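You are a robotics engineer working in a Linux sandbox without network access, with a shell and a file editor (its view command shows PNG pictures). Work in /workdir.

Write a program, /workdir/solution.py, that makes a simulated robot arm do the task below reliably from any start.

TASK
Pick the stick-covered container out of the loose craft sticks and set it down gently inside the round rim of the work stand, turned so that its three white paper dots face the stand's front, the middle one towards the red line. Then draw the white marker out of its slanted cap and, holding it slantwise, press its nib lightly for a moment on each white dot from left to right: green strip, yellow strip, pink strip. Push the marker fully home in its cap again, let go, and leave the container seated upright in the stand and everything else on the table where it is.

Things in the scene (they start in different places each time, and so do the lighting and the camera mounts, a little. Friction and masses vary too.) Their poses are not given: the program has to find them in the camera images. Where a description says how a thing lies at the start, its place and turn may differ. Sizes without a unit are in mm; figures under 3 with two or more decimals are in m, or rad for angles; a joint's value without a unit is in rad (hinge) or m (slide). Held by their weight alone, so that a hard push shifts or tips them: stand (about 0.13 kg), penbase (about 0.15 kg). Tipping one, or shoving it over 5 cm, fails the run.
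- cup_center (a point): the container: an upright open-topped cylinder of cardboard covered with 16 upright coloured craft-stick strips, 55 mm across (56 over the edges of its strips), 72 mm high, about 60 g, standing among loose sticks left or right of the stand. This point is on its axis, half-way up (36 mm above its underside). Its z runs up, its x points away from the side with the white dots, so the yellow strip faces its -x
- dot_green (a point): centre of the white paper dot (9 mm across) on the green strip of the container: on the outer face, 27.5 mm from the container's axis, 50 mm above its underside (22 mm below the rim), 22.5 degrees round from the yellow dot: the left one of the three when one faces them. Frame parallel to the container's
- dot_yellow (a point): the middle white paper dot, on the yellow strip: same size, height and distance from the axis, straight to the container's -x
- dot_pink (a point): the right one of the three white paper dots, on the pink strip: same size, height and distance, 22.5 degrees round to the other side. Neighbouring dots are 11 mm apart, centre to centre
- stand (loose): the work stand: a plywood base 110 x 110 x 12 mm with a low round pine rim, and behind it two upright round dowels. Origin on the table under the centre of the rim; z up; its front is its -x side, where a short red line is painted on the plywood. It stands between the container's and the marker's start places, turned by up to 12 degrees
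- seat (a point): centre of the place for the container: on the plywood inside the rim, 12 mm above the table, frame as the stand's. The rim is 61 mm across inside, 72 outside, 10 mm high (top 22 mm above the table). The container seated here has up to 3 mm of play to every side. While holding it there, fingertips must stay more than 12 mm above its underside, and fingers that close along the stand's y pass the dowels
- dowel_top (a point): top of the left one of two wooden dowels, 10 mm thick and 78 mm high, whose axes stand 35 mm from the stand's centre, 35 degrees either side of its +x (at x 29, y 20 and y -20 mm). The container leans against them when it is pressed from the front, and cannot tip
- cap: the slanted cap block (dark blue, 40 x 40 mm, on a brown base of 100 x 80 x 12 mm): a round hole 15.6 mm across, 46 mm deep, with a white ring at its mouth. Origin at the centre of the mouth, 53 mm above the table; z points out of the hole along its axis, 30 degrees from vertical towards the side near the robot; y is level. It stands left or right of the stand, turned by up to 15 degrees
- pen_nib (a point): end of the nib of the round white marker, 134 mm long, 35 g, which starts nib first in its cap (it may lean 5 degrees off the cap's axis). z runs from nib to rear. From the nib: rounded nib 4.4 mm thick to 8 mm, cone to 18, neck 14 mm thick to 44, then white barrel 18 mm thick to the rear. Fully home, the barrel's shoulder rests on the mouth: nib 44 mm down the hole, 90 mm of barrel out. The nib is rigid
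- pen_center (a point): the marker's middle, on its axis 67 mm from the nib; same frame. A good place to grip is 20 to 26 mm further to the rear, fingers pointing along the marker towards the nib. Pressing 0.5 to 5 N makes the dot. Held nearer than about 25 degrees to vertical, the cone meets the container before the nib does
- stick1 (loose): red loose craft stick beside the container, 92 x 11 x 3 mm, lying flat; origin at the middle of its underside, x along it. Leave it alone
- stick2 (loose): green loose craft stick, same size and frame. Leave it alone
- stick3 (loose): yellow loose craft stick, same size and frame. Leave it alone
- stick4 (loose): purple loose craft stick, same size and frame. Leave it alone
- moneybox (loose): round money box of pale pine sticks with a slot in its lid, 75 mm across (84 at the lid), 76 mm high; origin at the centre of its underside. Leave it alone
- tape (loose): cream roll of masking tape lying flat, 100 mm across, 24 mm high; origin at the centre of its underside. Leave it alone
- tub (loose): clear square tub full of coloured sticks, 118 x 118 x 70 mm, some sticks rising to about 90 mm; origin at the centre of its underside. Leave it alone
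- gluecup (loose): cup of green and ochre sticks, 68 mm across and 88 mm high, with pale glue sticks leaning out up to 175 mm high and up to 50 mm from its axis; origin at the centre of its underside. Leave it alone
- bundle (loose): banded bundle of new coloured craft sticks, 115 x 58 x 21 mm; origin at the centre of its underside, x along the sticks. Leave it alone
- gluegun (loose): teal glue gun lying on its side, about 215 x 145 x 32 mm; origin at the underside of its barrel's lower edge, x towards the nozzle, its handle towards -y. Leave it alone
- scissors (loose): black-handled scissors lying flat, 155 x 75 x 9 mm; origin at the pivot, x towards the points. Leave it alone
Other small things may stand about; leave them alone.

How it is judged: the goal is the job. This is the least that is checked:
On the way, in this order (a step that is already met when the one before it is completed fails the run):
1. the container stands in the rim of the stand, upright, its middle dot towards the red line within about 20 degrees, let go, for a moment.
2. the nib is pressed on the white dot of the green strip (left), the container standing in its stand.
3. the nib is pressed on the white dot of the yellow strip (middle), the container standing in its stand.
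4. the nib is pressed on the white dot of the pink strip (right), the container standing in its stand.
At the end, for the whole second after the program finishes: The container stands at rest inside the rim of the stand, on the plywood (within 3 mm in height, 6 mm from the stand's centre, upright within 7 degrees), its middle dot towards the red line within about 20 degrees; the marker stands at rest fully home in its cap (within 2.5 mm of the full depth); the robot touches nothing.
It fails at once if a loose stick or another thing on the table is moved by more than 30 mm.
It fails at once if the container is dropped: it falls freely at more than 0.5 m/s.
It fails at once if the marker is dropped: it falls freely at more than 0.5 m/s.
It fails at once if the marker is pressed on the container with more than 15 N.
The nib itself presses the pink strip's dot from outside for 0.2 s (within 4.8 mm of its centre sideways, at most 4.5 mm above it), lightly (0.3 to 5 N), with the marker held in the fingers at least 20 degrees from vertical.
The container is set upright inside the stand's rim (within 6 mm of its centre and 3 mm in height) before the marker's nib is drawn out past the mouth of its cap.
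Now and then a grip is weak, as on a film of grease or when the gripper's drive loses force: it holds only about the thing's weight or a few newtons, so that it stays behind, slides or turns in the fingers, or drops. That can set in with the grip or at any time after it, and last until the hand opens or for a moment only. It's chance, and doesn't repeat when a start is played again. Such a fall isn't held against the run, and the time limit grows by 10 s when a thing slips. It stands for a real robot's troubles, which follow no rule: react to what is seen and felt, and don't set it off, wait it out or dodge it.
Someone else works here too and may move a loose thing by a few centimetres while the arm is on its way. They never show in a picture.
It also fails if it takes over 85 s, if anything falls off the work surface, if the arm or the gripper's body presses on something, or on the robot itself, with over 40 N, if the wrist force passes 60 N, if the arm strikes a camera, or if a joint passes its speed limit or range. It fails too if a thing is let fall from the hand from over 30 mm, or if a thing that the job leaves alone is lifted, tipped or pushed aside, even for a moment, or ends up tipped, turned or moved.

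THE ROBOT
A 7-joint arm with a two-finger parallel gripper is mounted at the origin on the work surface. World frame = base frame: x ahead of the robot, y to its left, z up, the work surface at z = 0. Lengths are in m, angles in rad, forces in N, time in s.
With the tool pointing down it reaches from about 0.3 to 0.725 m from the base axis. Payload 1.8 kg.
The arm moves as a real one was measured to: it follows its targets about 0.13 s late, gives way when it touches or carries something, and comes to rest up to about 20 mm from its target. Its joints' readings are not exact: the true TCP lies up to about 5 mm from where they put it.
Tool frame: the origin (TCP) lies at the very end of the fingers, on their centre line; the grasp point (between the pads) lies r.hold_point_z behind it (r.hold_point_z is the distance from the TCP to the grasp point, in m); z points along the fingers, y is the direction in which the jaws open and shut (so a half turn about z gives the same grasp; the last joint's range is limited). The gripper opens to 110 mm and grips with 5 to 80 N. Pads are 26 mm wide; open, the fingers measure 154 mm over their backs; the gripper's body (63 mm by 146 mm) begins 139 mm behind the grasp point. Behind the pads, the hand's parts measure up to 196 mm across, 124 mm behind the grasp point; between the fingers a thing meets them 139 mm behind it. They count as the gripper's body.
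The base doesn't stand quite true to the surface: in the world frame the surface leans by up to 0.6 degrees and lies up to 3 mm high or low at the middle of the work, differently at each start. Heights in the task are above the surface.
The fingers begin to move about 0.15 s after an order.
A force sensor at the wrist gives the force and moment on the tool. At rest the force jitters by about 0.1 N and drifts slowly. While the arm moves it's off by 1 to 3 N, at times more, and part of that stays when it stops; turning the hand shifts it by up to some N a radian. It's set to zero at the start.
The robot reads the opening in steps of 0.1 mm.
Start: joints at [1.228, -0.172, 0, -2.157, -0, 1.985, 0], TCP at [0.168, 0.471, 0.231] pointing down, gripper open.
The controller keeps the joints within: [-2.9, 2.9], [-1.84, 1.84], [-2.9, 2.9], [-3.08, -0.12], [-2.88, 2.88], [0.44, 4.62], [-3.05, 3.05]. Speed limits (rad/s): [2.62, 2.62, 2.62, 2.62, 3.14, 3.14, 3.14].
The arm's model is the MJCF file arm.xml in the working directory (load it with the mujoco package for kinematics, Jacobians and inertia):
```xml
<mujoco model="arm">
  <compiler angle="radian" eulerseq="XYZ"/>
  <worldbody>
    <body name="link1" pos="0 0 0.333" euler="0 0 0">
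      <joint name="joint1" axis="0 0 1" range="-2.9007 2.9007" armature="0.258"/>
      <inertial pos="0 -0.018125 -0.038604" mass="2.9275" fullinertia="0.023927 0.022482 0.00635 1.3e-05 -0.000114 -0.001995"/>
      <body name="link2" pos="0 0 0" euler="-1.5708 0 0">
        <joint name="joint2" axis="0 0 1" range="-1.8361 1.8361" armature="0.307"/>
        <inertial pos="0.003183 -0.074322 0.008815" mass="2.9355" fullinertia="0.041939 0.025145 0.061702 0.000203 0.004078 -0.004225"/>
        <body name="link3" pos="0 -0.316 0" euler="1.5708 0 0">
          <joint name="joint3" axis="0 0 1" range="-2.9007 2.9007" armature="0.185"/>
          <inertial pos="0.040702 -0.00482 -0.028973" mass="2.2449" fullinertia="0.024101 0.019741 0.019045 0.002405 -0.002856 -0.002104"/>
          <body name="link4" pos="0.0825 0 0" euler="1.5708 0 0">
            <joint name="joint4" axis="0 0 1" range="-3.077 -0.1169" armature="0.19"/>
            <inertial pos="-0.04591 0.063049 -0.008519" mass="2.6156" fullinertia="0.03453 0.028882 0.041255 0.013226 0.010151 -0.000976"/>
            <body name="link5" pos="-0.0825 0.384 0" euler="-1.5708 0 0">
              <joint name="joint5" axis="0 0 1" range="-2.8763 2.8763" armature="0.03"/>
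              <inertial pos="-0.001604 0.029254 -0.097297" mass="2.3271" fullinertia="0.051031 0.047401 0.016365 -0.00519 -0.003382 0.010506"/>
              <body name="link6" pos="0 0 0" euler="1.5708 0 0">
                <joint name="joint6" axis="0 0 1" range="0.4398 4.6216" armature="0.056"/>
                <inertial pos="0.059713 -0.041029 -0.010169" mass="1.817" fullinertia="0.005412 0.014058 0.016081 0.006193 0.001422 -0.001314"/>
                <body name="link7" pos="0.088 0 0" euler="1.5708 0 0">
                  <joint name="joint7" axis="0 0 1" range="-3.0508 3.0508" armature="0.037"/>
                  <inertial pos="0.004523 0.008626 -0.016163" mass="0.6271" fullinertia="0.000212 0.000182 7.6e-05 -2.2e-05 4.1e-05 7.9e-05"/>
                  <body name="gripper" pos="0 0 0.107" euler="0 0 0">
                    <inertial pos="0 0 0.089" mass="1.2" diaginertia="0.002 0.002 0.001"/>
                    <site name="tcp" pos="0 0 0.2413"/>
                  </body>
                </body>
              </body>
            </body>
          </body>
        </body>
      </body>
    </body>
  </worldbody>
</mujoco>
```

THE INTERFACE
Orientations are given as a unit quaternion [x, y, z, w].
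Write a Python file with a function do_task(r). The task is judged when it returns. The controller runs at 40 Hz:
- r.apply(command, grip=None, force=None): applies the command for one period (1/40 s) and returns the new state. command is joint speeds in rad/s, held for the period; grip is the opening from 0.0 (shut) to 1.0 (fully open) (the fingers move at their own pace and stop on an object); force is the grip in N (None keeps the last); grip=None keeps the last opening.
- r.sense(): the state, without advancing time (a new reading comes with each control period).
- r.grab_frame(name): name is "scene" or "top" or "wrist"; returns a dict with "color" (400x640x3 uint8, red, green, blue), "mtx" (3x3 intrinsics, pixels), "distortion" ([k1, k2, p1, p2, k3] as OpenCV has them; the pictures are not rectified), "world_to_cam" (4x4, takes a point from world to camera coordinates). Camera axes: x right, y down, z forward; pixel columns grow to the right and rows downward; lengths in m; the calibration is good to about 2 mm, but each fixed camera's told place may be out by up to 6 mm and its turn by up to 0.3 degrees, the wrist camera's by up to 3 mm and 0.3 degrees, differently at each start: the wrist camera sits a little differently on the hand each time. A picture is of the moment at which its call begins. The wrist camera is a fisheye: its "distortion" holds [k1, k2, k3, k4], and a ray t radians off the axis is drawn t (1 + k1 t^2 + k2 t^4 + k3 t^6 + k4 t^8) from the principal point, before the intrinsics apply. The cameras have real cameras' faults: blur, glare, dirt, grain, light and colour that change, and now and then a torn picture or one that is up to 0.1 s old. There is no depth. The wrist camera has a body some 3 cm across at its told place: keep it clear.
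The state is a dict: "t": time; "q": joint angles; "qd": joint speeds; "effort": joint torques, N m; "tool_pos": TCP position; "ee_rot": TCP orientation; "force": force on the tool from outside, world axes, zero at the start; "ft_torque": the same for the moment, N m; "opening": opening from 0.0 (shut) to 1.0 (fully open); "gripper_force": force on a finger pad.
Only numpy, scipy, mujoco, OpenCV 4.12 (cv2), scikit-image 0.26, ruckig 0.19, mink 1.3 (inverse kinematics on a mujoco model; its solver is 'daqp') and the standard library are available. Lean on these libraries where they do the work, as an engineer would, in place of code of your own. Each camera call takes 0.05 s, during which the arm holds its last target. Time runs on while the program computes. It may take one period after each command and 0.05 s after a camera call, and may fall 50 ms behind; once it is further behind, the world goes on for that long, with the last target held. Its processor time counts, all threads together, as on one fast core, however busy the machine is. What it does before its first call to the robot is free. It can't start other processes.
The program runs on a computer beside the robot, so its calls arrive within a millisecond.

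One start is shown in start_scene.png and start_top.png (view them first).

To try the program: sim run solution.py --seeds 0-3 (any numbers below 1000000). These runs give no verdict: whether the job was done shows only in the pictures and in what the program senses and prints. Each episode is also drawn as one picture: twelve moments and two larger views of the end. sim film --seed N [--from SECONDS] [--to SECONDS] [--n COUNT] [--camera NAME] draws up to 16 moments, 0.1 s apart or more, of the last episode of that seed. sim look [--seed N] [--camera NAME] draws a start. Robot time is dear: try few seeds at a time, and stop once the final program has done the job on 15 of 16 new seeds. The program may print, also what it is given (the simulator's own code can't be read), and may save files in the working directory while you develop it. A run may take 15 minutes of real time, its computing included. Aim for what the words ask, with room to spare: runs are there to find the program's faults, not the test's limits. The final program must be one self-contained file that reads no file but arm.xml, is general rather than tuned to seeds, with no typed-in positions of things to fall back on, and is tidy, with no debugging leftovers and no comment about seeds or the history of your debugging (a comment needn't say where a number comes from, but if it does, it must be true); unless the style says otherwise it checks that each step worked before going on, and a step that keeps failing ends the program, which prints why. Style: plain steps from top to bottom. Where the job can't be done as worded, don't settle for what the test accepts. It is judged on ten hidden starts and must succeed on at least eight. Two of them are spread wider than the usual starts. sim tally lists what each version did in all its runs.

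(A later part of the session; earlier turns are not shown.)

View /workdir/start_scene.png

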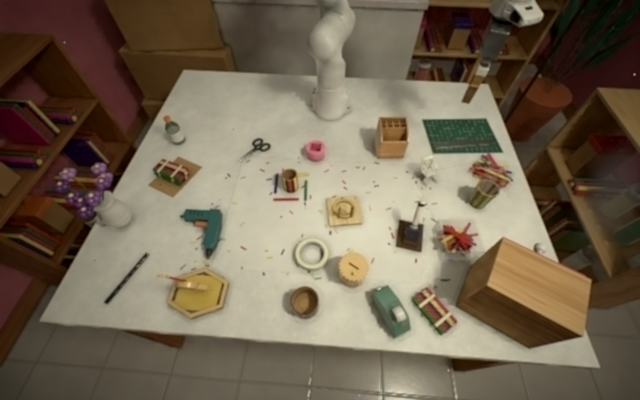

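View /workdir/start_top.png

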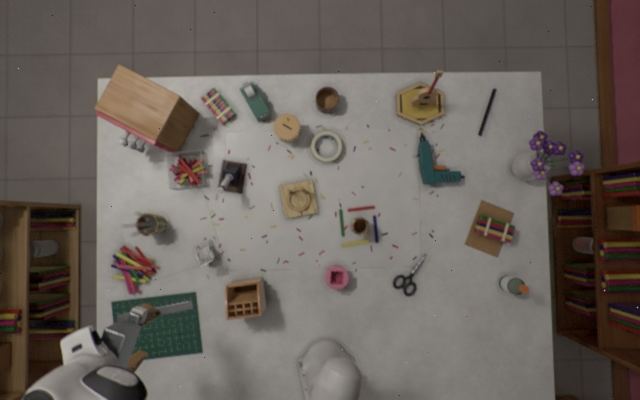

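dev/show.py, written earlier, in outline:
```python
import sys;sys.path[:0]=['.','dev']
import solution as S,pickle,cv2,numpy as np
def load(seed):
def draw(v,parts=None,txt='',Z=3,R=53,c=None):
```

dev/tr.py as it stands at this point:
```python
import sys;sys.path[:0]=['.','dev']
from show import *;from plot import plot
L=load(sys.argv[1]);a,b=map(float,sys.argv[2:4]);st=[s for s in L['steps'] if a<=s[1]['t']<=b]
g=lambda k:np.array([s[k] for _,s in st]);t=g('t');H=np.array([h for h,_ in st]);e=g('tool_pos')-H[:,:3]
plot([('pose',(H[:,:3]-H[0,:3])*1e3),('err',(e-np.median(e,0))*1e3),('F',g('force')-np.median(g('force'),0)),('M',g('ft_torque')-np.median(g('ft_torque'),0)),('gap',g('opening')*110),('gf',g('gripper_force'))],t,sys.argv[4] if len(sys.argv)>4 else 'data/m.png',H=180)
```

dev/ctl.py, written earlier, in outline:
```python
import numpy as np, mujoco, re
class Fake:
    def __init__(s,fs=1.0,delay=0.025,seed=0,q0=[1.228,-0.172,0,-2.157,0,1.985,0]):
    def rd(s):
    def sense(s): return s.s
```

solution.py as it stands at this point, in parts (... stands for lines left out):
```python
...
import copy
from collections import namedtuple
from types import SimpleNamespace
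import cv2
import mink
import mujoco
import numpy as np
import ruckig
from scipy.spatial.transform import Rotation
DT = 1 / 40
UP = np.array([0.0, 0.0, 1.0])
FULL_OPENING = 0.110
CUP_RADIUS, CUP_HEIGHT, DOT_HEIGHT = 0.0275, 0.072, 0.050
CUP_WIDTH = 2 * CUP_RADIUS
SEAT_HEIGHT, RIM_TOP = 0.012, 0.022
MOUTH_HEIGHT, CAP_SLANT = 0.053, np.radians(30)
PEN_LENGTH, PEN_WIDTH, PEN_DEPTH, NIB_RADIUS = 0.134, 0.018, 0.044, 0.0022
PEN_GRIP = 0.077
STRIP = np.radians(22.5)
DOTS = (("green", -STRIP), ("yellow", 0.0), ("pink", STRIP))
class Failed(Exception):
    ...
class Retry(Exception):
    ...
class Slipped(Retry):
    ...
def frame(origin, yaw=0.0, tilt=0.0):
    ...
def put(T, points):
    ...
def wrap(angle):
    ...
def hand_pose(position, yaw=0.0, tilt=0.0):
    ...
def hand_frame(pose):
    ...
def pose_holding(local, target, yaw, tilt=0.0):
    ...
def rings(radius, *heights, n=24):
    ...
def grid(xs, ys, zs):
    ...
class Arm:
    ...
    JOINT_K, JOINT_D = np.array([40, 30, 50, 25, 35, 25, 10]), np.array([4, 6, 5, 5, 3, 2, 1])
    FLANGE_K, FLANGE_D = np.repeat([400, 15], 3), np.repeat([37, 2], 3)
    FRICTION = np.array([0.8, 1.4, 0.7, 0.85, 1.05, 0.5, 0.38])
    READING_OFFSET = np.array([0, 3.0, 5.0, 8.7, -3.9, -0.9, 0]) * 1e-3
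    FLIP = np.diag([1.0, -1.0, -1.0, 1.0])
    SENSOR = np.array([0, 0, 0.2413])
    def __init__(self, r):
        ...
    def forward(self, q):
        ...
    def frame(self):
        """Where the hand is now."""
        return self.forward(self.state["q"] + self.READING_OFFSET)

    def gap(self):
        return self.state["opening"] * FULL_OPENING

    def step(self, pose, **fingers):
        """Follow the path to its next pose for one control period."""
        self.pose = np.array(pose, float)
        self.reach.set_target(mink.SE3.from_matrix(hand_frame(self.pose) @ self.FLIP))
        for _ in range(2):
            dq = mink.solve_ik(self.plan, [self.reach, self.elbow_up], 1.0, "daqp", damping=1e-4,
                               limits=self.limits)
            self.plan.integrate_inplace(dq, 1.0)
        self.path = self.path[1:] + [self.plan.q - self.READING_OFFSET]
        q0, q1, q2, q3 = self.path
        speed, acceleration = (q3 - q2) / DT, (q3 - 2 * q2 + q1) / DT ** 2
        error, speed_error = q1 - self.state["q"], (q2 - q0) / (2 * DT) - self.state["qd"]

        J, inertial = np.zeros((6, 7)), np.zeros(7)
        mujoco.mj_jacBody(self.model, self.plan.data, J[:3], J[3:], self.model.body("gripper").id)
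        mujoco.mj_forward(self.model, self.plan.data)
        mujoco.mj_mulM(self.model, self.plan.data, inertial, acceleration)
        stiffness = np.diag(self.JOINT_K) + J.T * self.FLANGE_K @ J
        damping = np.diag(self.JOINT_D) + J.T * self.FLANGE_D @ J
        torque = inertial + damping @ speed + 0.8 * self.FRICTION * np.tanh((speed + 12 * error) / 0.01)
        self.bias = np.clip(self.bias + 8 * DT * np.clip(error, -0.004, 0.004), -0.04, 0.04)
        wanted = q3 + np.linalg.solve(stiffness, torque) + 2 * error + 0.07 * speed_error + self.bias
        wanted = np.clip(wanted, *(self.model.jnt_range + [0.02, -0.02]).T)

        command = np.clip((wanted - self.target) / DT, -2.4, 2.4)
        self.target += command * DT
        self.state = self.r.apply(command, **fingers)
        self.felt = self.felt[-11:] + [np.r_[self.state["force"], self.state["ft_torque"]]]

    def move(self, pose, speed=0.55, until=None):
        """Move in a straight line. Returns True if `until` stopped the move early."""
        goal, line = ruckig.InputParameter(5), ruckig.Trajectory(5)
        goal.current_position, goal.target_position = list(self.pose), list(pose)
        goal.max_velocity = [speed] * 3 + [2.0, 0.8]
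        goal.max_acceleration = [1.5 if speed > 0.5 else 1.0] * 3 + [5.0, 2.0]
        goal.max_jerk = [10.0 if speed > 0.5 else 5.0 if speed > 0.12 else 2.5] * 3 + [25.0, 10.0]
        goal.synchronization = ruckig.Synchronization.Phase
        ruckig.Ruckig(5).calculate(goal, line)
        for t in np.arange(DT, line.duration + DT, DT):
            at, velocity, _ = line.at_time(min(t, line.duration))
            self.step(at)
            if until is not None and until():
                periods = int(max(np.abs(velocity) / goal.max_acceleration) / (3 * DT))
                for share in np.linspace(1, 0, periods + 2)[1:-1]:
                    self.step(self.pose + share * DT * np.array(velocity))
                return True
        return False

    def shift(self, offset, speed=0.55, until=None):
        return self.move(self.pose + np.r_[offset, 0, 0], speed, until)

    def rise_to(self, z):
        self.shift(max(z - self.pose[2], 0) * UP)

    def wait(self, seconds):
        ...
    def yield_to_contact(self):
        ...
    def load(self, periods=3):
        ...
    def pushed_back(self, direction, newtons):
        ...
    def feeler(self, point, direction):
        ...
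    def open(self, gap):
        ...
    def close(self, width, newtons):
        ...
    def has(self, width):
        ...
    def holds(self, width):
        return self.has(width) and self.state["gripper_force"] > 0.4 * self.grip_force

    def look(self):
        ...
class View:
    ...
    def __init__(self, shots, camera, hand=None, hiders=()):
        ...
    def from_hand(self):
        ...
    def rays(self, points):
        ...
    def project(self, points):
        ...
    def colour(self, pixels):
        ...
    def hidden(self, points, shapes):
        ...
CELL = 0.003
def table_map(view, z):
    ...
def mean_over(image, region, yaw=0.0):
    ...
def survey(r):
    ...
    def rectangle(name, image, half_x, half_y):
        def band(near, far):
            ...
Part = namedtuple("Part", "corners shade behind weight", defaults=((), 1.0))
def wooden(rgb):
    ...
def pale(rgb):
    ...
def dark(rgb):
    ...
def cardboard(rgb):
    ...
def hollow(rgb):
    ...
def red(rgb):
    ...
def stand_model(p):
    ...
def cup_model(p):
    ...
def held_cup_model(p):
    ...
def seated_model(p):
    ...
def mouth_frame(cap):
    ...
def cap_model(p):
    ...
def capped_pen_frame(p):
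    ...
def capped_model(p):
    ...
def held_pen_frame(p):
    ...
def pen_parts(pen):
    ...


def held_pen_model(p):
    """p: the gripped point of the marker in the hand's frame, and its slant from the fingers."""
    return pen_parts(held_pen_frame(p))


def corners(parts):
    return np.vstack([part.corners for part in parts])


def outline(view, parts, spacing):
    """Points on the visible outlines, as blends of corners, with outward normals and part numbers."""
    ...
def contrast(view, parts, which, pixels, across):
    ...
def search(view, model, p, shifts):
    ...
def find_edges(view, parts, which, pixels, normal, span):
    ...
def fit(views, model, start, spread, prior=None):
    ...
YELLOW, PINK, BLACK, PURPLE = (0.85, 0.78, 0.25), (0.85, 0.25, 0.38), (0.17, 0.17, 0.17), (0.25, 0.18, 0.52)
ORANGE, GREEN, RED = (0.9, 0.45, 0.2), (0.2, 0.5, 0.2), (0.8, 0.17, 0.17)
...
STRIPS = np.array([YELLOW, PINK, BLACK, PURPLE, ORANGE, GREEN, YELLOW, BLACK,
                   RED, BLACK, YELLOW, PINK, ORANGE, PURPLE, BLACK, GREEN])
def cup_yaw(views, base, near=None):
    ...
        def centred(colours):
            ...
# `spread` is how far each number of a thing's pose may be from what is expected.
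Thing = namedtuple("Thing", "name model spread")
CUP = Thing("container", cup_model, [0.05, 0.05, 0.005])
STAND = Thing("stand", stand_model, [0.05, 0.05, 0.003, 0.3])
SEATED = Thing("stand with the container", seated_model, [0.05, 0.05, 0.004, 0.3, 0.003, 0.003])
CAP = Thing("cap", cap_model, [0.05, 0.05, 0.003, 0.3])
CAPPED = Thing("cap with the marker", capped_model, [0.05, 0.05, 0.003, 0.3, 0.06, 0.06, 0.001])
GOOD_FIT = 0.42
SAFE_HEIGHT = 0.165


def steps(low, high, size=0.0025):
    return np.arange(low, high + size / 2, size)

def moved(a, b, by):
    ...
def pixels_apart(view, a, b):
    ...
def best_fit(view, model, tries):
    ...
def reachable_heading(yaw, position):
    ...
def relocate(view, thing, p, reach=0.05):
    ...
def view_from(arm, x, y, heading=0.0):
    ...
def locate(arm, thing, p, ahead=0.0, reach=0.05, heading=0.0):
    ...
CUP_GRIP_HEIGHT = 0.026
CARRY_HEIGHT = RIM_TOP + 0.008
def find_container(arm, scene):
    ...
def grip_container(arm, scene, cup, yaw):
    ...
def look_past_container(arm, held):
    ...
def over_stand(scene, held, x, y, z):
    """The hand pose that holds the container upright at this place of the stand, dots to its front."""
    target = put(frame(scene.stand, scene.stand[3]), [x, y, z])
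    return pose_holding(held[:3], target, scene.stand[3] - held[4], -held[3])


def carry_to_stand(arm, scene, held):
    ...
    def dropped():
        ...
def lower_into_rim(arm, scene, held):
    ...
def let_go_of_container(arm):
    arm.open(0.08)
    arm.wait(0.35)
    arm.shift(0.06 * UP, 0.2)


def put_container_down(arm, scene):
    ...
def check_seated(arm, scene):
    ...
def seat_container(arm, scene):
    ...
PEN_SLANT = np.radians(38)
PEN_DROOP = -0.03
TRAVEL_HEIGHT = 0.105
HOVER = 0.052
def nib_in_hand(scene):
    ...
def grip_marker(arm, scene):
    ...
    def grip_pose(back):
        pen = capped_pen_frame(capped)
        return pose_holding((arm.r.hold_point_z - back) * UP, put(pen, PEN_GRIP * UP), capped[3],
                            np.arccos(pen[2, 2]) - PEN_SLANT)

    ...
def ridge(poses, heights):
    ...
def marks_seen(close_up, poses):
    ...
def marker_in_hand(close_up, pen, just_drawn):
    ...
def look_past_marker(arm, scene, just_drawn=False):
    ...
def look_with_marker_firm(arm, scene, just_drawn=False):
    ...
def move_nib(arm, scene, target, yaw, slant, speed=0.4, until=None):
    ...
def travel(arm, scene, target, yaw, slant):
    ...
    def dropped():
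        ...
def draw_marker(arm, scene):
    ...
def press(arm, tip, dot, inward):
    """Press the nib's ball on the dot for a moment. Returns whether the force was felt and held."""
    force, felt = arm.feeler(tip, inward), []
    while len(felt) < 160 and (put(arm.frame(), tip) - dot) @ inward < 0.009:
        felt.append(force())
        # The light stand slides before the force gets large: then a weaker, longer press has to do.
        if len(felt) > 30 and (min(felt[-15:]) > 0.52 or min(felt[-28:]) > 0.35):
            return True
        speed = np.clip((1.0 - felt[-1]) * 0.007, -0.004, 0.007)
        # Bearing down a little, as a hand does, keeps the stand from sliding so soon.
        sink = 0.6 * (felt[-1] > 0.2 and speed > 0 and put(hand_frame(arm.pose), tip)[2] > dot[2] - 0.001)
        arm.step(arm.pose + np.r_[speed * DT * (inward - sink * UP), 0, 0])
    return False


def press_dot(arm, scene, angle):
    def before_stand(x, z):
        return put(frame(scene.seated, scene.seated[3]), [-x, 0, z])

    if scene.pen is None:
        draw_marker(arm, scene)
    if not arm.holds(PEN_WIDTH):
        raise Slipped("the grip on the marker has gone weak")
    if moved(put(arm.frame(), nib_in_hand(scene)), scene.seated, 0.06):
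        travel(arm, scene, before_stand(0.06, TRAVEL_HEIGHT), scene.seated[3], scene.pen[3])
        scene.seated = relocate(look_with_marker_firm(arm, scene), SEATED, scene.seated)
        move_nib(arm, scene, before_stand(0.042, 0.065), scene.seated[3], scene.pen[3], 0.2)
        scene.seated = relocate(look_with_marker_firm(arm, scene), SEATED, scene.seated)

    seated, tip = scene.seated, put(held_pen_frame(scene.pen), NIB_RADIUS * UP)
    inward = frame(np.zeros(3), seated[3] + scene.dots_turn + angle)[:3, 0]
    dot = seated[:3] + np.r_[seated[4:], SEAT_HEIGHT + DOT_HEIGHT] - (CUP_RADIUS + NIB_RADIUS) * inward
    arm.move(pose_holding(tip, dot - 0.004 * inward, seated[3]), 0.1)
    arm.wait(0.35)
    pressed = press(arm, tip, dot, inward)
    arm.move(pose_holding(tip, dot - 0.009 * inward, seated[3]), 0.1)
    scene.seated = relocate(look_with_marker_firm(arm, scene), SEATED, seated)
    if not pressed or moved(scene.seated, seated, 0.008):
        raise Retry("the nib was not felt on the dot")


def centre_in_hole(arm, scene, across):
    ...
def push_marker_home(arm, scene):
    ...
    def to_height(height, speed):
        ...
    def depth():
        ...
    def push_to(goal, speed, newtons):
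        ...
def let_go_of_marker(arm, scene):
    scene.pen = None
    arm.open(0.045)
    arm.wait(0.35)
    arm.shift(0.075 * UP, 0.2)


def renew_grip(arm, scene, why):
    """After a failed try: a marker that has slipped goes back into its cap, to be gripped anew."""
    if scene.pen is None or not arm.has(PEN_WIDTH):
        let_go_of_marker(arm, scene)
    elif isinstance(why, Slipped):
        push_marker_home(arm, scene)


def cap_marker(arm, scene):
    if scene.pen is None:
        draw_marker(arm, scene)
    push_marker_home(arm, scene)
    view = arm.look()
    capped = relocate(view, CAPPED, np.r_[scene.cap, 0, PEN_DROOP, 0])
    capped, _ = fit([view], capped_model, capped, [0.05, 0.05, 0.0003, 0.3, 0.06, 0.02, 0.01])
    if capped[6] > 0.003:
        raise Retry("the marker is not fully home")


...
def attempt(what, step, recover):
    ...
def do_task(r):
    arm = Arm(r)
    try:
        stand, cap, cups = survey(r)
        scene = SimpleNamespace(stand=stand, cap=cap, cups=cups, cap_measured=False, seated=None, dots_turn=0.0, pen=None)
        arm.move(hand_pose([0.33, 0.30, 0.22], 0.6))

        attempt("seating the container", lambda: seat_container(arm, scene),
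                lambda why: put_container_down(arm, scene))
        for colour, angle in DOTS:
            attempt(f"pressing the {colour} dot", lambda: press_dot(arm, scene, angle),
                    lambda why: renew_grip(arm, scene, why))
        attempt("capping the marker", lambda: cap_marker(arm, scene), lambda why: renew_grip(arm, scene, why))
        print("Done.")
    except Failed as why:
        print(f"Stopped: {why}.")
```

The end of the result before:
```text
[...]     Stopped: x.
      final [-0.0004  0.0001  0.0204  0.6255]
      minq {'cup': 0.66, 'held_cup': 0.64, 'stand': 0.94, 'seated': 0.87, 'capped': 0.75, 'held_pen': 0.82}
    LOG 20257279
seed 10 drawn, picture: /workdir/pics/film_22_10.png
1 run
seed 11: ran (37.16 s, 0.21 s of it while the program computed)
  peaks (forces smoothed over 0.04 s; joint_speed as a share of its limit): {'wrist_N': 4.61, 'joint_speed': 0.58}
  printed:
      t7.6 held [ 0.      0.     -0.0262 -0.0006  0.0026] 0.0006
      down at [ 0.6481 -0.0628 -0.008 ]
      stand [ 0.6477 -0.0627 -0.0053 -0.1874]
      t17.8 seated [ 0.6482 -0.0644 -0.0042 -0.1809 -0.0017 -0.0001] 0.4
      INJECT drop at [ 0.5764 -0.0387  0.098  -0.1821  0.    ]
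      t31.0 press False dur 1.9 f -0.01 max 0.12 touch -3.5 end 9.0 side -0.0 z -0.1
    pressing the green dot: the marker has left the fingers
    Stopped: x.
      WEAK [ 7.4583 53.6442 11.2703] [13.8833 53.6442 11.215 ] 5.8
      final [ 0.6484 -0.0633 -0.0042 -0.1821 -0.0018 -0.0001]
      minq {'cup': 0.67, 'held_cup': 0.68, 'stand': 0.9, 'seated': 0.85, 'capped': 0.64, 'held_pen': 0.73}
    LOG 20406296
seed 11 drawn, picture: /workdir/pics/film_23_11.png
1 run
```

```bash
cd /workdir; python - <<'E'
import sys;sys.path[:0]=['.','dev']
from show import *
T=[]
for sd in (10,11):
    L=load(sd)
    for v in L['V'][-4::3]+[L['V'][-5]]: T.append(draw(v,None,f'{sd} t{v.t:.1f}',3,100,[325,185]))
sheet(T,3)
L=load(11)
for f in L['fits']:
    if f['model']=='held_cup_model' and f['q']>.6:print(f['views'],f['p'],round(f['q'],2))
E
python dev/tr.py 11 6 16 data/m2.png
```

View /workdir/data/m.png

View /workdir/data/m2.png

```text
[4] [ 0.      0.     -0.0262 -0.0006  0.0026] 0.74
[4] [-0.0008 -0.0006 -0.0263 -0.0121 -0.0023] 0.72
[4] [ 0.0004 -0.0006 -0.0262  0.0056  0.0038] 0.75
[4] [-0.0026 -0.0004 -0.0264 -0.0364 -0.0138] 0.66
[4] [ 0.0004 -0.0006 -0.0262  0.0059  0.0046] 0.73
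[5] [-0.0003 -0.0001 -0.0263 -0.0042 -0.0009] 0.74
[5] [-0.0005 -0.0001 -0.0268 -0.0031  0.0007] 0.76
[5] [-0.0008 -0.     -0.028  -0.002  -0.002 ] 0.61
[6] [ 0.0001 -0.0004 -0.0261  0.0004  0.0069] 0.78
[6] [-0.0001 -0.0004 -0.0264  0.0003  0.0063] 0.8
[6] [-0.0003 -0.0004 -0.027   0.0001  0.0035] 0.77
[7] [ 0.     -0.0003 -0.0261 -0.0002  0.0034] 0.68
[7] [-0.0002 -0.0003 -0.0266 -0.      0.0028] 0.67
[7] [-0.0003 -0.0003 -0.027   0.001   0.0011] 0.65
```

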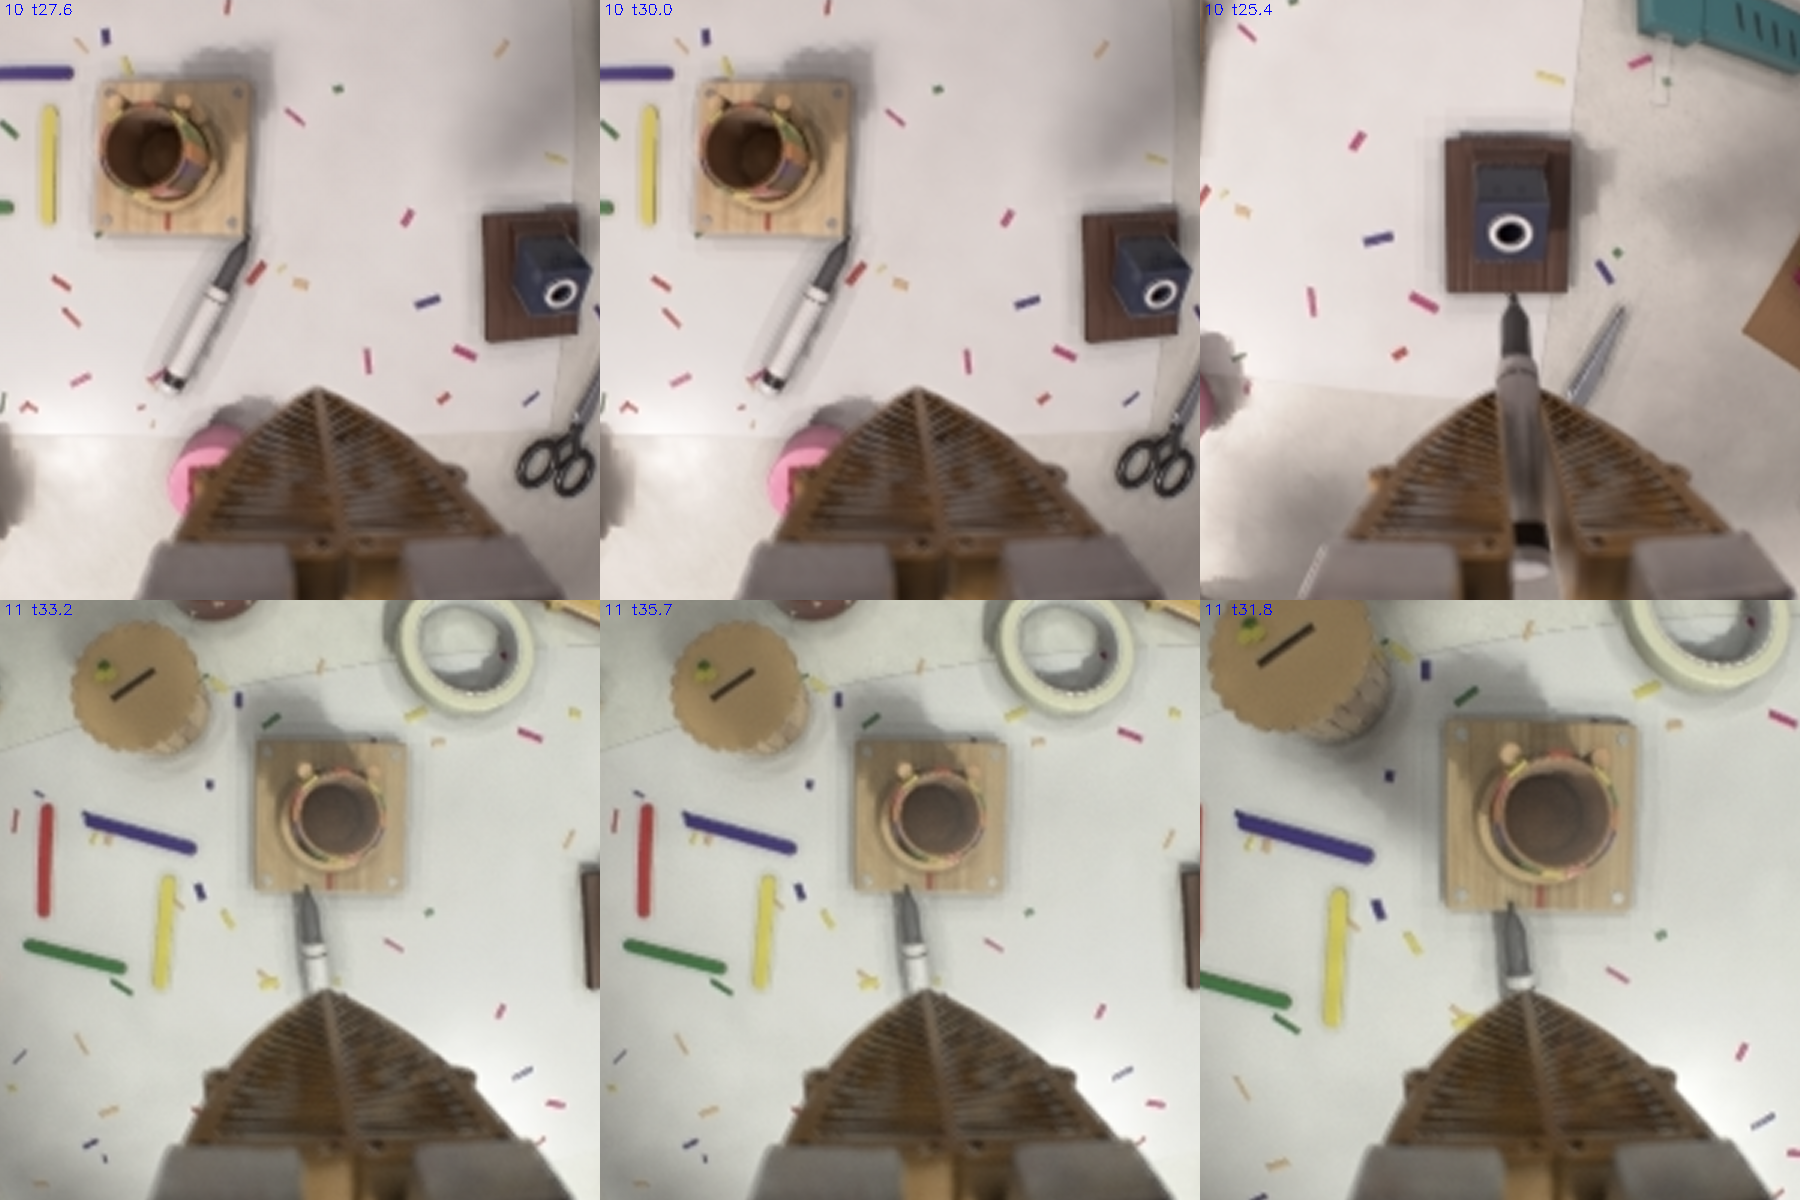

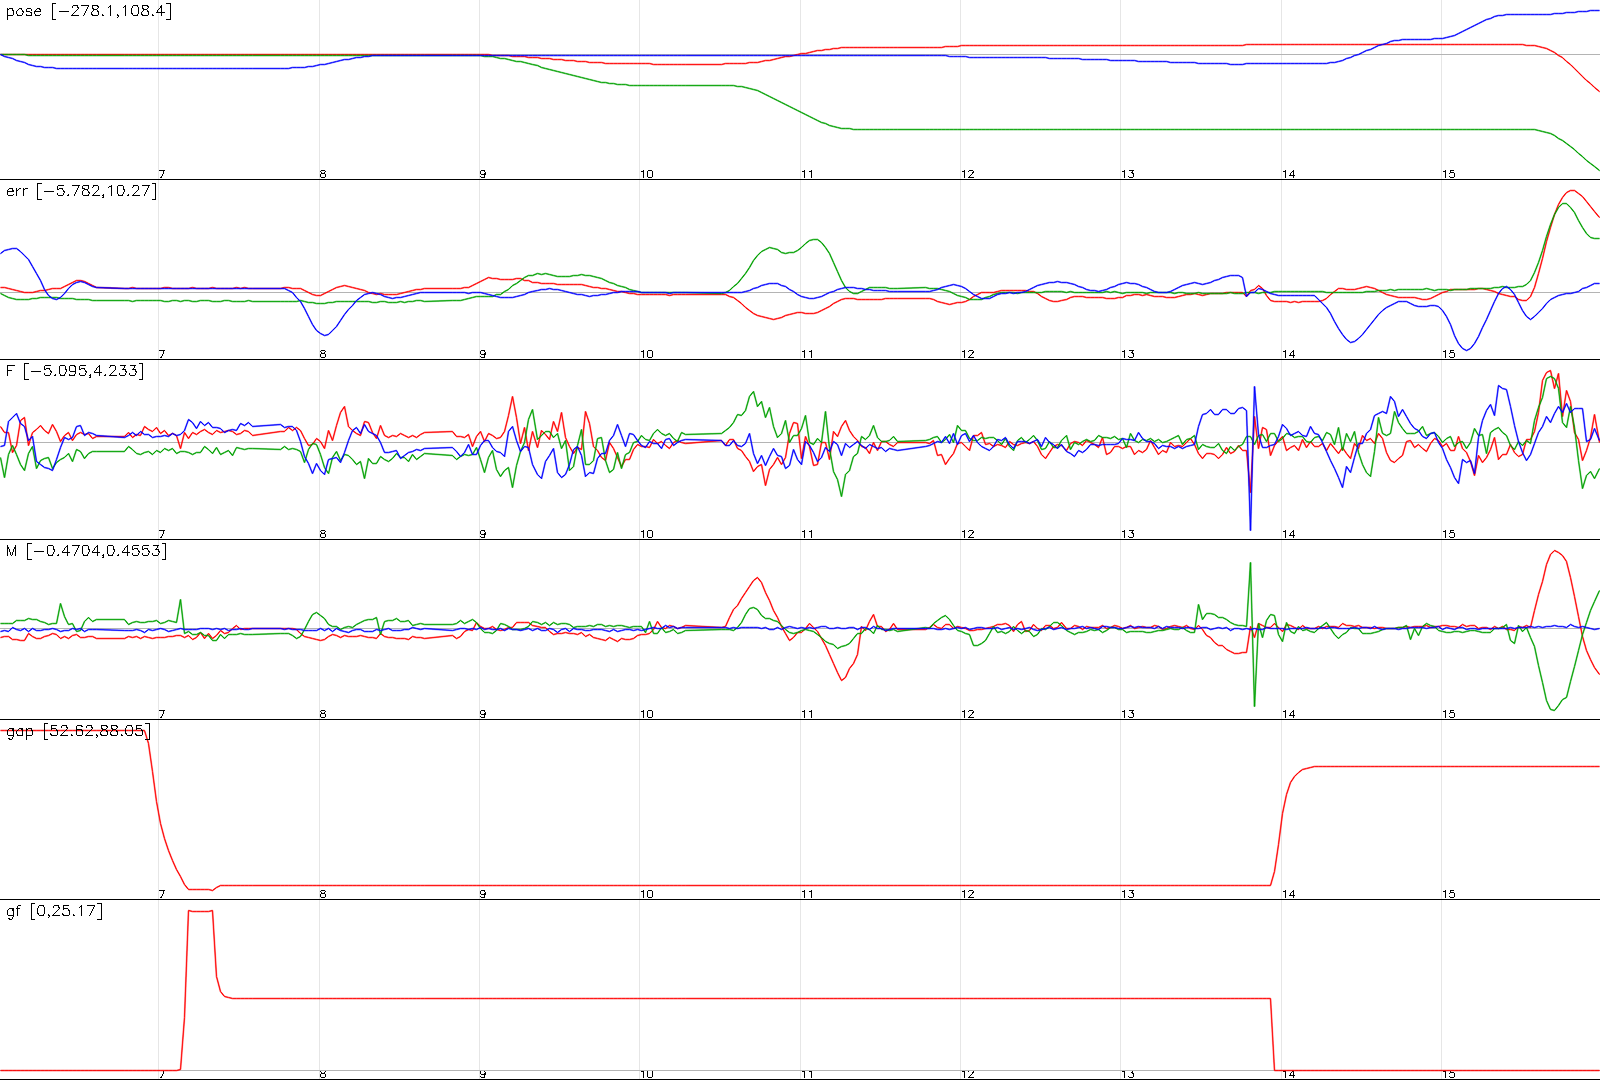

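```bash
cd /workdir; cp data/s10.pkl data/s910.pkl; cp data/s11.pkl data/s911.pkl; cp solution.py dev/v3.py; python - <<'E'
exec(open('dev/ed.py').read())
rep("> 0.4 * self.grip_force","> 0.75 * self.grip_force")
rep('''        self.reach.set_target(mink.SE3.from_matrix(hand_frame(self.pose) @ self.FLIP))
        for _ in range(2):
            dq = mink.solve_ik(self.plan, [self.reach, self.elbow_up], 1.0, "daqp", damping=1e-4,
                               limits=self.limits)
            self.plan.integrate_inplace(dq, 1.0)
''','''        self.solve(self.plan, self.pose)
''')
rep('''    def step(self, pose, **fingers):''','''    def solve(self, joints, pose):
        """Bring the joints to a hand pose nearby."""
        self.reach.set_target(mink.SE3.from_matrix(hand_frame(pose) @ self.FLIP))
        for _ in range(2):
            dq = mink.solve_ik(joints, [self.reach, self.elbow_up], 1.0, "daqp", damping=1e-4, limits=self.limits)
            joints.integrate_inplace(dq, 1.0)

    def can_follow(self, *poses):
        """Whether the hand can go through these poses in straight lines."""
        self.scratch.update(self.plan.q)
        for start, end in zip((self.pose, *poses), poses):
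            for pose in np.linspace(start, end, 25):
                self.solve(self.scratch, pose)
            if np.linalg.norm(self.reach.compute_error(self.scratch)) > 0.002:
                return False
        return True

    def step(self, pose, **fingers):''')
between("        for t in np.arange(DT, line.duration","    def shift(",'''        t, pace = 0.0, 1.0
        while t < line.duration:
            t += pace * DT
            at, velocity, _ = line.at_time(min(t, line.duration))
            self.step(at)
            if until is not None and until():
                periods = int(pace * max(np.abs(velocity) / goal.max_acceleration) / (3 * DT))
                for share in np.linspace(pace, 0, periods + 2)[1:-1]:
                    self.step(self.pose + share * DT * np.array(velocity))
                return True
            # With the wrist nearly straight, a small tilt spins the forearm: slow down for that.
            spin = abs(self.path[-1][4] - self.path[-2][4]) / DT
            pace = np.clip(pace * min(1.15, 1.2 / (spin + 1e-6)), 0.03, 1.0)
        return False

''')
rep('''def corners(parts):''','''def lying_pen_model(p):
    """p: the marker's gripping point, and the heading of its nib."""
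    pen = frame(p, p[3], np.pi / 2) @ frame(-PEN_GRIP * UP)
    neck = np.vstack([rings(NIB_RADIUS, 0.008, n=16), rings(0.007, 0.018, PEN_DEPTH, n=16)])
    return [Part(put(pen, neck), dark), Part(put(pen, rings(0.009, 0.119, 0.128, n=16)), dark)]


def corners(parts):''')
rep('''GOOD_FIT =''','''LYING = Thing("marker", lying_pen_model, [0.01, 0.01, 0.003, 0.15])
GOOD_FIT =''')
rep("    while len(felt) < 160 and (put","    while len(felt) < 160 and arm.holds(PEN_WIDTH) and (put")
rep('''    scene.seated = relocate(look_with_marker_firm(arm, scene), SEATED, seated)
''','''    if not pressed and not arm.holds(PEN_WIDTH):
        raise Slipped("the grip on the marker has gone weak")
    scene.seated = relocate(look_with_marker_firm(arm, scene), SEATED, seated)
''')
between('def renew_grip','def cap_marker','''def find_lying_marker(view, around):
    """The marker on the table near a place, by its dark neck, white barrel and dark band, or None."""
    cell, half, rim = 0.0015, 115, 45
    x, y = np.mgrid[-half - rim:half + rim, -half - rim:half + rim] * cell + around[:2, None, None]
    z = around[2] + PEN_WIDTH / 2
    light = np.log(8 + cv2.GaussianBlur(pale(view.colour(view.project(np.dstack([x, y, np.full_like(x, z)])))),
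                                        (0, 0), 0.8))
    best, pose = 0.12, None
    for heading in np.radians(np.arange(0, 360, 4)):
        def at(heights, aside=0.0):
            spots = put(frame(np.zeros(3), heading), [[PEN_GRIP - h, aside, 0] for h in heights])
            return np.array([light[i:i + 2 * half, j:j + 2 * half]
                             for i, j in rim + np.round(spots[:, :2] / cell).astype(int)])
        neck, barrel = at([0.022, 0.030, 0.038]).max(0), at([0.049, 0.06, 0.075, 0.09, 0.105, 0.114]).min(0)
        beside_neck = np.minimum(at([0.032], 0.014), at([0.032], -0.014))[0]
        beside_band = np.minimum(barrel, at([0.133])[0])
        score = np.minimum(np.minimum(barrel, beside_neck + 0.1) - neck, beside_band - at([0.1235])[0])
        if score.max() > best:
            i, j = np.unravel_index(score.argmax(), score.shape)
            best, pose = score.max(), np.array([x[rim + i, rim + j], y[rim + i, rim + j], z, heading])
    return pose


def pick_up_marker(arm, scene, lying):
    """Take the marker off the table. Returns whether it is held at a slant at which it can be capped.

    The more the hand leans towards the nib, the less it has to lean back at the cap.
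    """
    def above(height, tilt):
        return hand_pose(lying[:3] + height * UP, reachable_heading(lying[3], lying), tilt)

    def can_be_capped_from(tilt):
        at_cap = hand_pose(put(mouth_frame(scene.cap), 0.03 * UP), scene.cap[3], CAP_SLANT + tilt - np.pi / 2)
        return arm.can_follow(at_cap) and arm.can_follow(above(0.11, tilt), above(0, tilt))

    tilt = next(filter(can_be_capped_from, np.radians([40, 30, 20, 10])), 0.0)
    arm.open(0.042)
    arm.move(above(0.11, tilt))
    arm.move(above(0.03, tilt), 0.2)
    lying, quality = fit([arm.look()], lying_pen_model, lying, [0.01, 0.01, 0.001, 0.15])
    if quality < GOOD_FIT:
        raise Retry("the marker cannot be made out on the table")
    arm.move(above(0.02, tilt), 0.1)
    arm.wait(0.1)
    arm.move(above(-0.016, tilt), 0.025, arm.pushed_back(-UP, 2.5))
    arm.yield_to_contact()
    arm.shift(0.001 * UP, 0.05)
    if not arm.close(PEN_WIDTH, 40):
        raise Retry("the marker is not firmly between the fingers")
    scene.pen = np.r_[put(np.linalg.inv(arm.frame()), lying[:3]) * [1, 0, 1], np.pi / 2 - tilt]
    arm.shift(0.11 * UP, 0.3)
    return tilt > 0


def turn_marker_round(arm, lying):
    """Lay the marker, just lifted, back in its place with its nib towards the robot, where the hand can lean."""
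    bearing = np.arctan2(lying[1], lying[0])
    heading = bearing + np.copysign(2.6, arm.pose[3] - bearing)
    arm.move(hand_pose(arm.pose[:3] - 0.02 * frame(np.zeros(3), bearing)[:3, 0], heading), 0.3)
    arm.shift(-0.085 * UP, 0.2)
    arm.wait(0.15)
    arm.shift(-0.035 * UP, 0.025, arm.pushed_back(-UP, 2.0))
    arm.yield_to_contact()


def fetch_marker(arm, scene):
    """Look for a marker that has left the fingers, and if it lies on the table, take it back to its cap."""
    for _ in range(2):
        let_go_of_marker(arm, scene)
        around = np.r_[arm.pose[:2], scene.stand[2]] if scene.lying is None else scene.lying[:3] - PEN_WIDTH / 2 * UP
        view = view_from(arm, *around[:2], heading=arm.pose[3])
        lying = find_lying_marker(view, around)
        if lying is None:
            return
        scene.lying, _ = fit([view], lying_pen_model, lying, [0.01, 0.01, 0.0003, 0.15])
        if pick_up_marker(arm, scene, scene.lying):
            scene.lying = None
            return push_marker_home(arm, scene)
        turn_marker_round(arm, scene.lying)
    let_go_of_marker(arm, scene)
    raise Failed("the marker lies where the hand cannot lean enough to take it back to its cap")


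def renew_grip(arm, scene, why):
    """After a failed try: a marker that has slipped or fallen goes back into its cap, to be gripped anew."""
    if scene.pen is None and scene.lying is None:
        let_go_of_marker(arm, scene)
    elif scene.pen is None or not arm.has(PEN_WIDTH):
        fetch_marker(arm, scene)
    elif isinstance(why, Slipped) or abs(scene.pen[3] - PEN_SLANT) > 0.1:
        push_marker_home(arm, scene)


''')
rep('LYING = Thing("marker", lying_pen_model, [0.01, 0.01, 0.003, 0.15])\n','')
rep("dots_turn=0.0, pen=None)","dots_turn=0.0, pen=None,\n                                lying=None)")
rep('''    arm.wait(0.35)
    arm.shift(0.075 * UP, 0.2)''','''    arm.wait(0.35)
    arm.shift(np.clip(SAFE_HEIGHT - arm.pose[2], 0, 0.075) * UP, 0.2)''')
save()
E
cat > dev/t_ly.py <<'E'
import sys;sys.path[:0]=['.','dev']
from show import *;from solution import *;import solution,time,inspect
T=[]
src=inspect.getsource(find_lying_marker).replace("best, pose = 0.12","best, pose = -1").replace("return pose","return pose,best");exec(src)
for sd in (910,911):
    L=load(sd);v=L['V'][-1];t=time.time();p,b=find_lying_marker(v,np.r_[v.hand[:2,3],-.002]);print(sd,p,b,time.time()-t)
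    p,q=fit([v],lying_pen_model,p,[.01,.01,.0003,.15]);print(p,q);T.append(draw(v,lying_pen_model(p),'',5,50))
for sd in range(1,10):
    L=load(sd);print(sd,[round(float(find_lying_marker(v,np.r_[v.eye[:2],0])[1]),2) for v in L['V'] if v.hand[2,3]>.15 and v.state['opening']>.3])
sheet(T,2)
# reach
from ctl import Fake
class F(Fake):
    def grab_frame(s,n): return {'world_to_cam':np.eye(4)}
for r in (.36,.42,.5,.58):
  for hd in (0,.15,.5,1.2,2.6):
    a=Arm(F());a.move(hand_pose([r-.05,0,.165]));o=[]
    for t in np.radians([40,30,20,10]): o.append(int(a.can_follow(hand_pose([r,0,.12],hd,t),hand_pose([r,0,.009],hd,t))))
    t=np.radians([40,30,20,10,0])[(o+[1]).index(1)];E=[];Q=[];t0=a.state['t']
    def rec(): E.append(np.linalg.norm(a.frame()[:3,3]-a.pose[:3]));Q.append(abs(a.state['qd']).max())
    a.move(hand_pose([r,0,.12],hd,t),until=rec);a.move(hand_pose([r,0,.04],hd,t),.2,rec);a.move(hand_pose([r,0,.009],hd,t),.025,rec);q=a.plan.q.copy();e1=E[-1];dur=a.state['t']-t0
    a.shift(.11*UP,.3,rec);a.move(hand_pose([.5,.22,.14],0,t-np.pi/3),.4,rec);a.wait(.3);rec()
    print(r,hd,o,'q',q.round(1),'dur %.1f err %.1f/%.1f/%.1f qd %.1f'%(dur,e1*1e3,max(E)*1e3,E[-1]*1e3,max(Q)),a.plan.q[[2,4,6]].round(1))
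E
python dev/t_ly.py
```

View /workdir/data/m.png

```text
910 [ 0.3906 -0.0225  0.007   5.7247] 0.7905493 0.10297679901123047
[ 0.3924 -0.0261  0.007   5.7806] 0.8181818181818182
911 [0.6662 0.1057 0.007  4.468 ] 0.6880517 0.09951257705688477
[0.6691 0.1041 0.007  4.3951] 0.35294117647058826
1 [0.68, 0.46, 0.58, 0.69, 0.48, 0.54]
2 [0.59, 0.31, 0.4, 0.53, 0.3, 0.31]
3 [0.78, 0.46, 0.66, 0.44, 0.27, 0.53]
4 [0.6, 0.51, 0.49, 0.29, 0.39, 0.38, 0.38]
5 [0.82, 0.73, 0.61, 0.53, 0.36, 0.48]
6 [0.58, 0.55, 0.51, 0.42, 0.28, 0.19, 0.37, 0.43]
7 [0.49, 0.43, 0.58, 0.45, 0.35, 0.45, 0.34, 0.31, 0.31]
8 [0.64, 0.5, 0.44, 0.65, 0.54, 0.6]
9 [0.45, 0.52, 0.37, 0.5, 0.35, 0.4, 0.39]
0.36 0 [0, 0, 0, 0] q [-0.  -0.2  0.  -2.9 -0.   2.7  0. ] dur 2.8 err 0.4/385.6/385.6 qd 2.2 [0.  0.4 0.4]
0.36 0.15 [0, 0, 0, 0] q [-0.  -0.2  0.  -2.9 -0.   2.7 -0.1] dur 2.8 err 0.4/385.7/385.7 qd 2.2 [0.  0.4 0.4]
0.36 0.5 [0, 0, 0, 1] q [-0.  -0.3 -0.  -3.   0.3  2.9 -0.8] dur 3.1 err 0.4/151.1/151.1 qd 2.3 [0.  0.3 0.4]
0.36 1.2 [1, 1, 1, 1] q [-0.5 -0.  -0.  -2.8  1.1  2.3 -2.6] dur 3.8 err 0.5/25.6/0.7 qd 2.9 [0.  0.1 0.3]
0.36 2.6 [1, 1, 1, 1] q [-0.2  0.4  0.  -2.1  0.2  1.8 -2.9] dur 4.2 err 0.3/6.2/0.7 qd 2.6 [0.  0.1 0.3]
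0.42 0 [0, 0, 1, 1] q [-0.  -0.1  0.  -3.  -0.   3.2  0. ] dur 3.3 err 0.5/7.1/1.1 qd 1.9 [0.  0.2 0.3]
0.42 0.15 [0, 0, 1, 1] q [ 0.2 -0.1 -0.  -2.9  1.1  3.2 -1. ] dur 3.3 err 0.2/6.5/1.1 qd 1.9 [0.  0.2 0.3]
0.42 0.5 [0, 1, 1, 1] q [-0.  -0.1  0.  -2.8  1.8  2.9 -2.2] dur 3.8 err 0.3/5.9/1.1 qd 2.1 [0.  0.2 0.3]
0.42 1.2 [1, 1, 1, 1] q [-0.4  0.1  0.  -2.6  1.1  2.3 -2.5] dur 3.9 err 0.5/6.3/0.6 qd 2.8 [0.  0.1 0.3]
0.42 2.6 [1, 1, 1, 1] q [-0.2  0.5  0.  -1.9  0.2  1.7 -2.9] dur 4.2 err 0.4/6.1/0.4 qd 2.6 [0.  0.1 0.3]
0.5 0 [0, 1, 1, 1] q [-0.   0.1 -0.  -2.9  0.   3.5 -0. ] dur 3.5 err 0.6/6.5/0.8 qd 1.5 [0.  0.2 0.3]
0.5 0.15 [1, 1, 1, 1] q [-0.   0.1 -0.  -2.6  2.8  2.9 -2.9] dur 5.0 err 0.3/6.6/0.7 qd 2.3 [0.  0.1 0.3]
0.5 0.5 [1, 1, 1, 1] q [-0.1  0.1 -0.  -2.7  2.   2.7 -2.6] dur 4.2 err 0.4/6.7/0.7 qd 2.1 [0.  0.1 0.3]
0.5 1.2 [1, 1, 1, 1] q [-0.3  0.2  0.  -2.4  1.1  2.3 -2.4] dur 3.9 err 0.5/6.4/0.6 qd 2.7 [0.  0.1 0.3]
0.5 2.6 [1, 1, 1, 1] q [-0.2  0.8  0.  -1.5  0.2  1.6 -2.8] dur 4.2 err 0.2/6.1/0.4 qd 2.5 [0.  0.1 0.3]
0.58 0 [1, 1, 1, 1] q [-0.   0.4 -0.  -2.7  0.   3.8 -0. ] dur 3.7 err 0.5/100.1/0.5 qd 2.8 [0.  0.1 0.3]
0.58 0.15 [1, 1, 1, 1] q [ 0.   0.2 -0.  -2.4  2.7  2.9 -2.8] dur 4.8 err 0.3/7.0/0.6 qd 2.0 [0.  0.1 0.3]
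0.58 0.5 [1, 1, 1, 1] q [-0.1  0.2  0.  -2.4  1.9  2.8 -2.4] dur 4.2 err 0.5/6.5/0.6 qd 2.0 [0.  0.1 0.3]
0.58 1.2 [1, 1, 1, 1] q [-0.3  0.4  0.  -2.2  1.   2.3 -2.3] dur 3.9 err 0.3/6.5/0.4 qd 2.6 [0.  0.1 0.3]
0.58 2.6 [1, 1, 1, 1] q [-0.2  1.1  0.  -0.8  0.3  1.3 -2.8] dur 4.2 err 0.1/162.2/0.8 qd 2.7 [0.  0.1 0.3]
```

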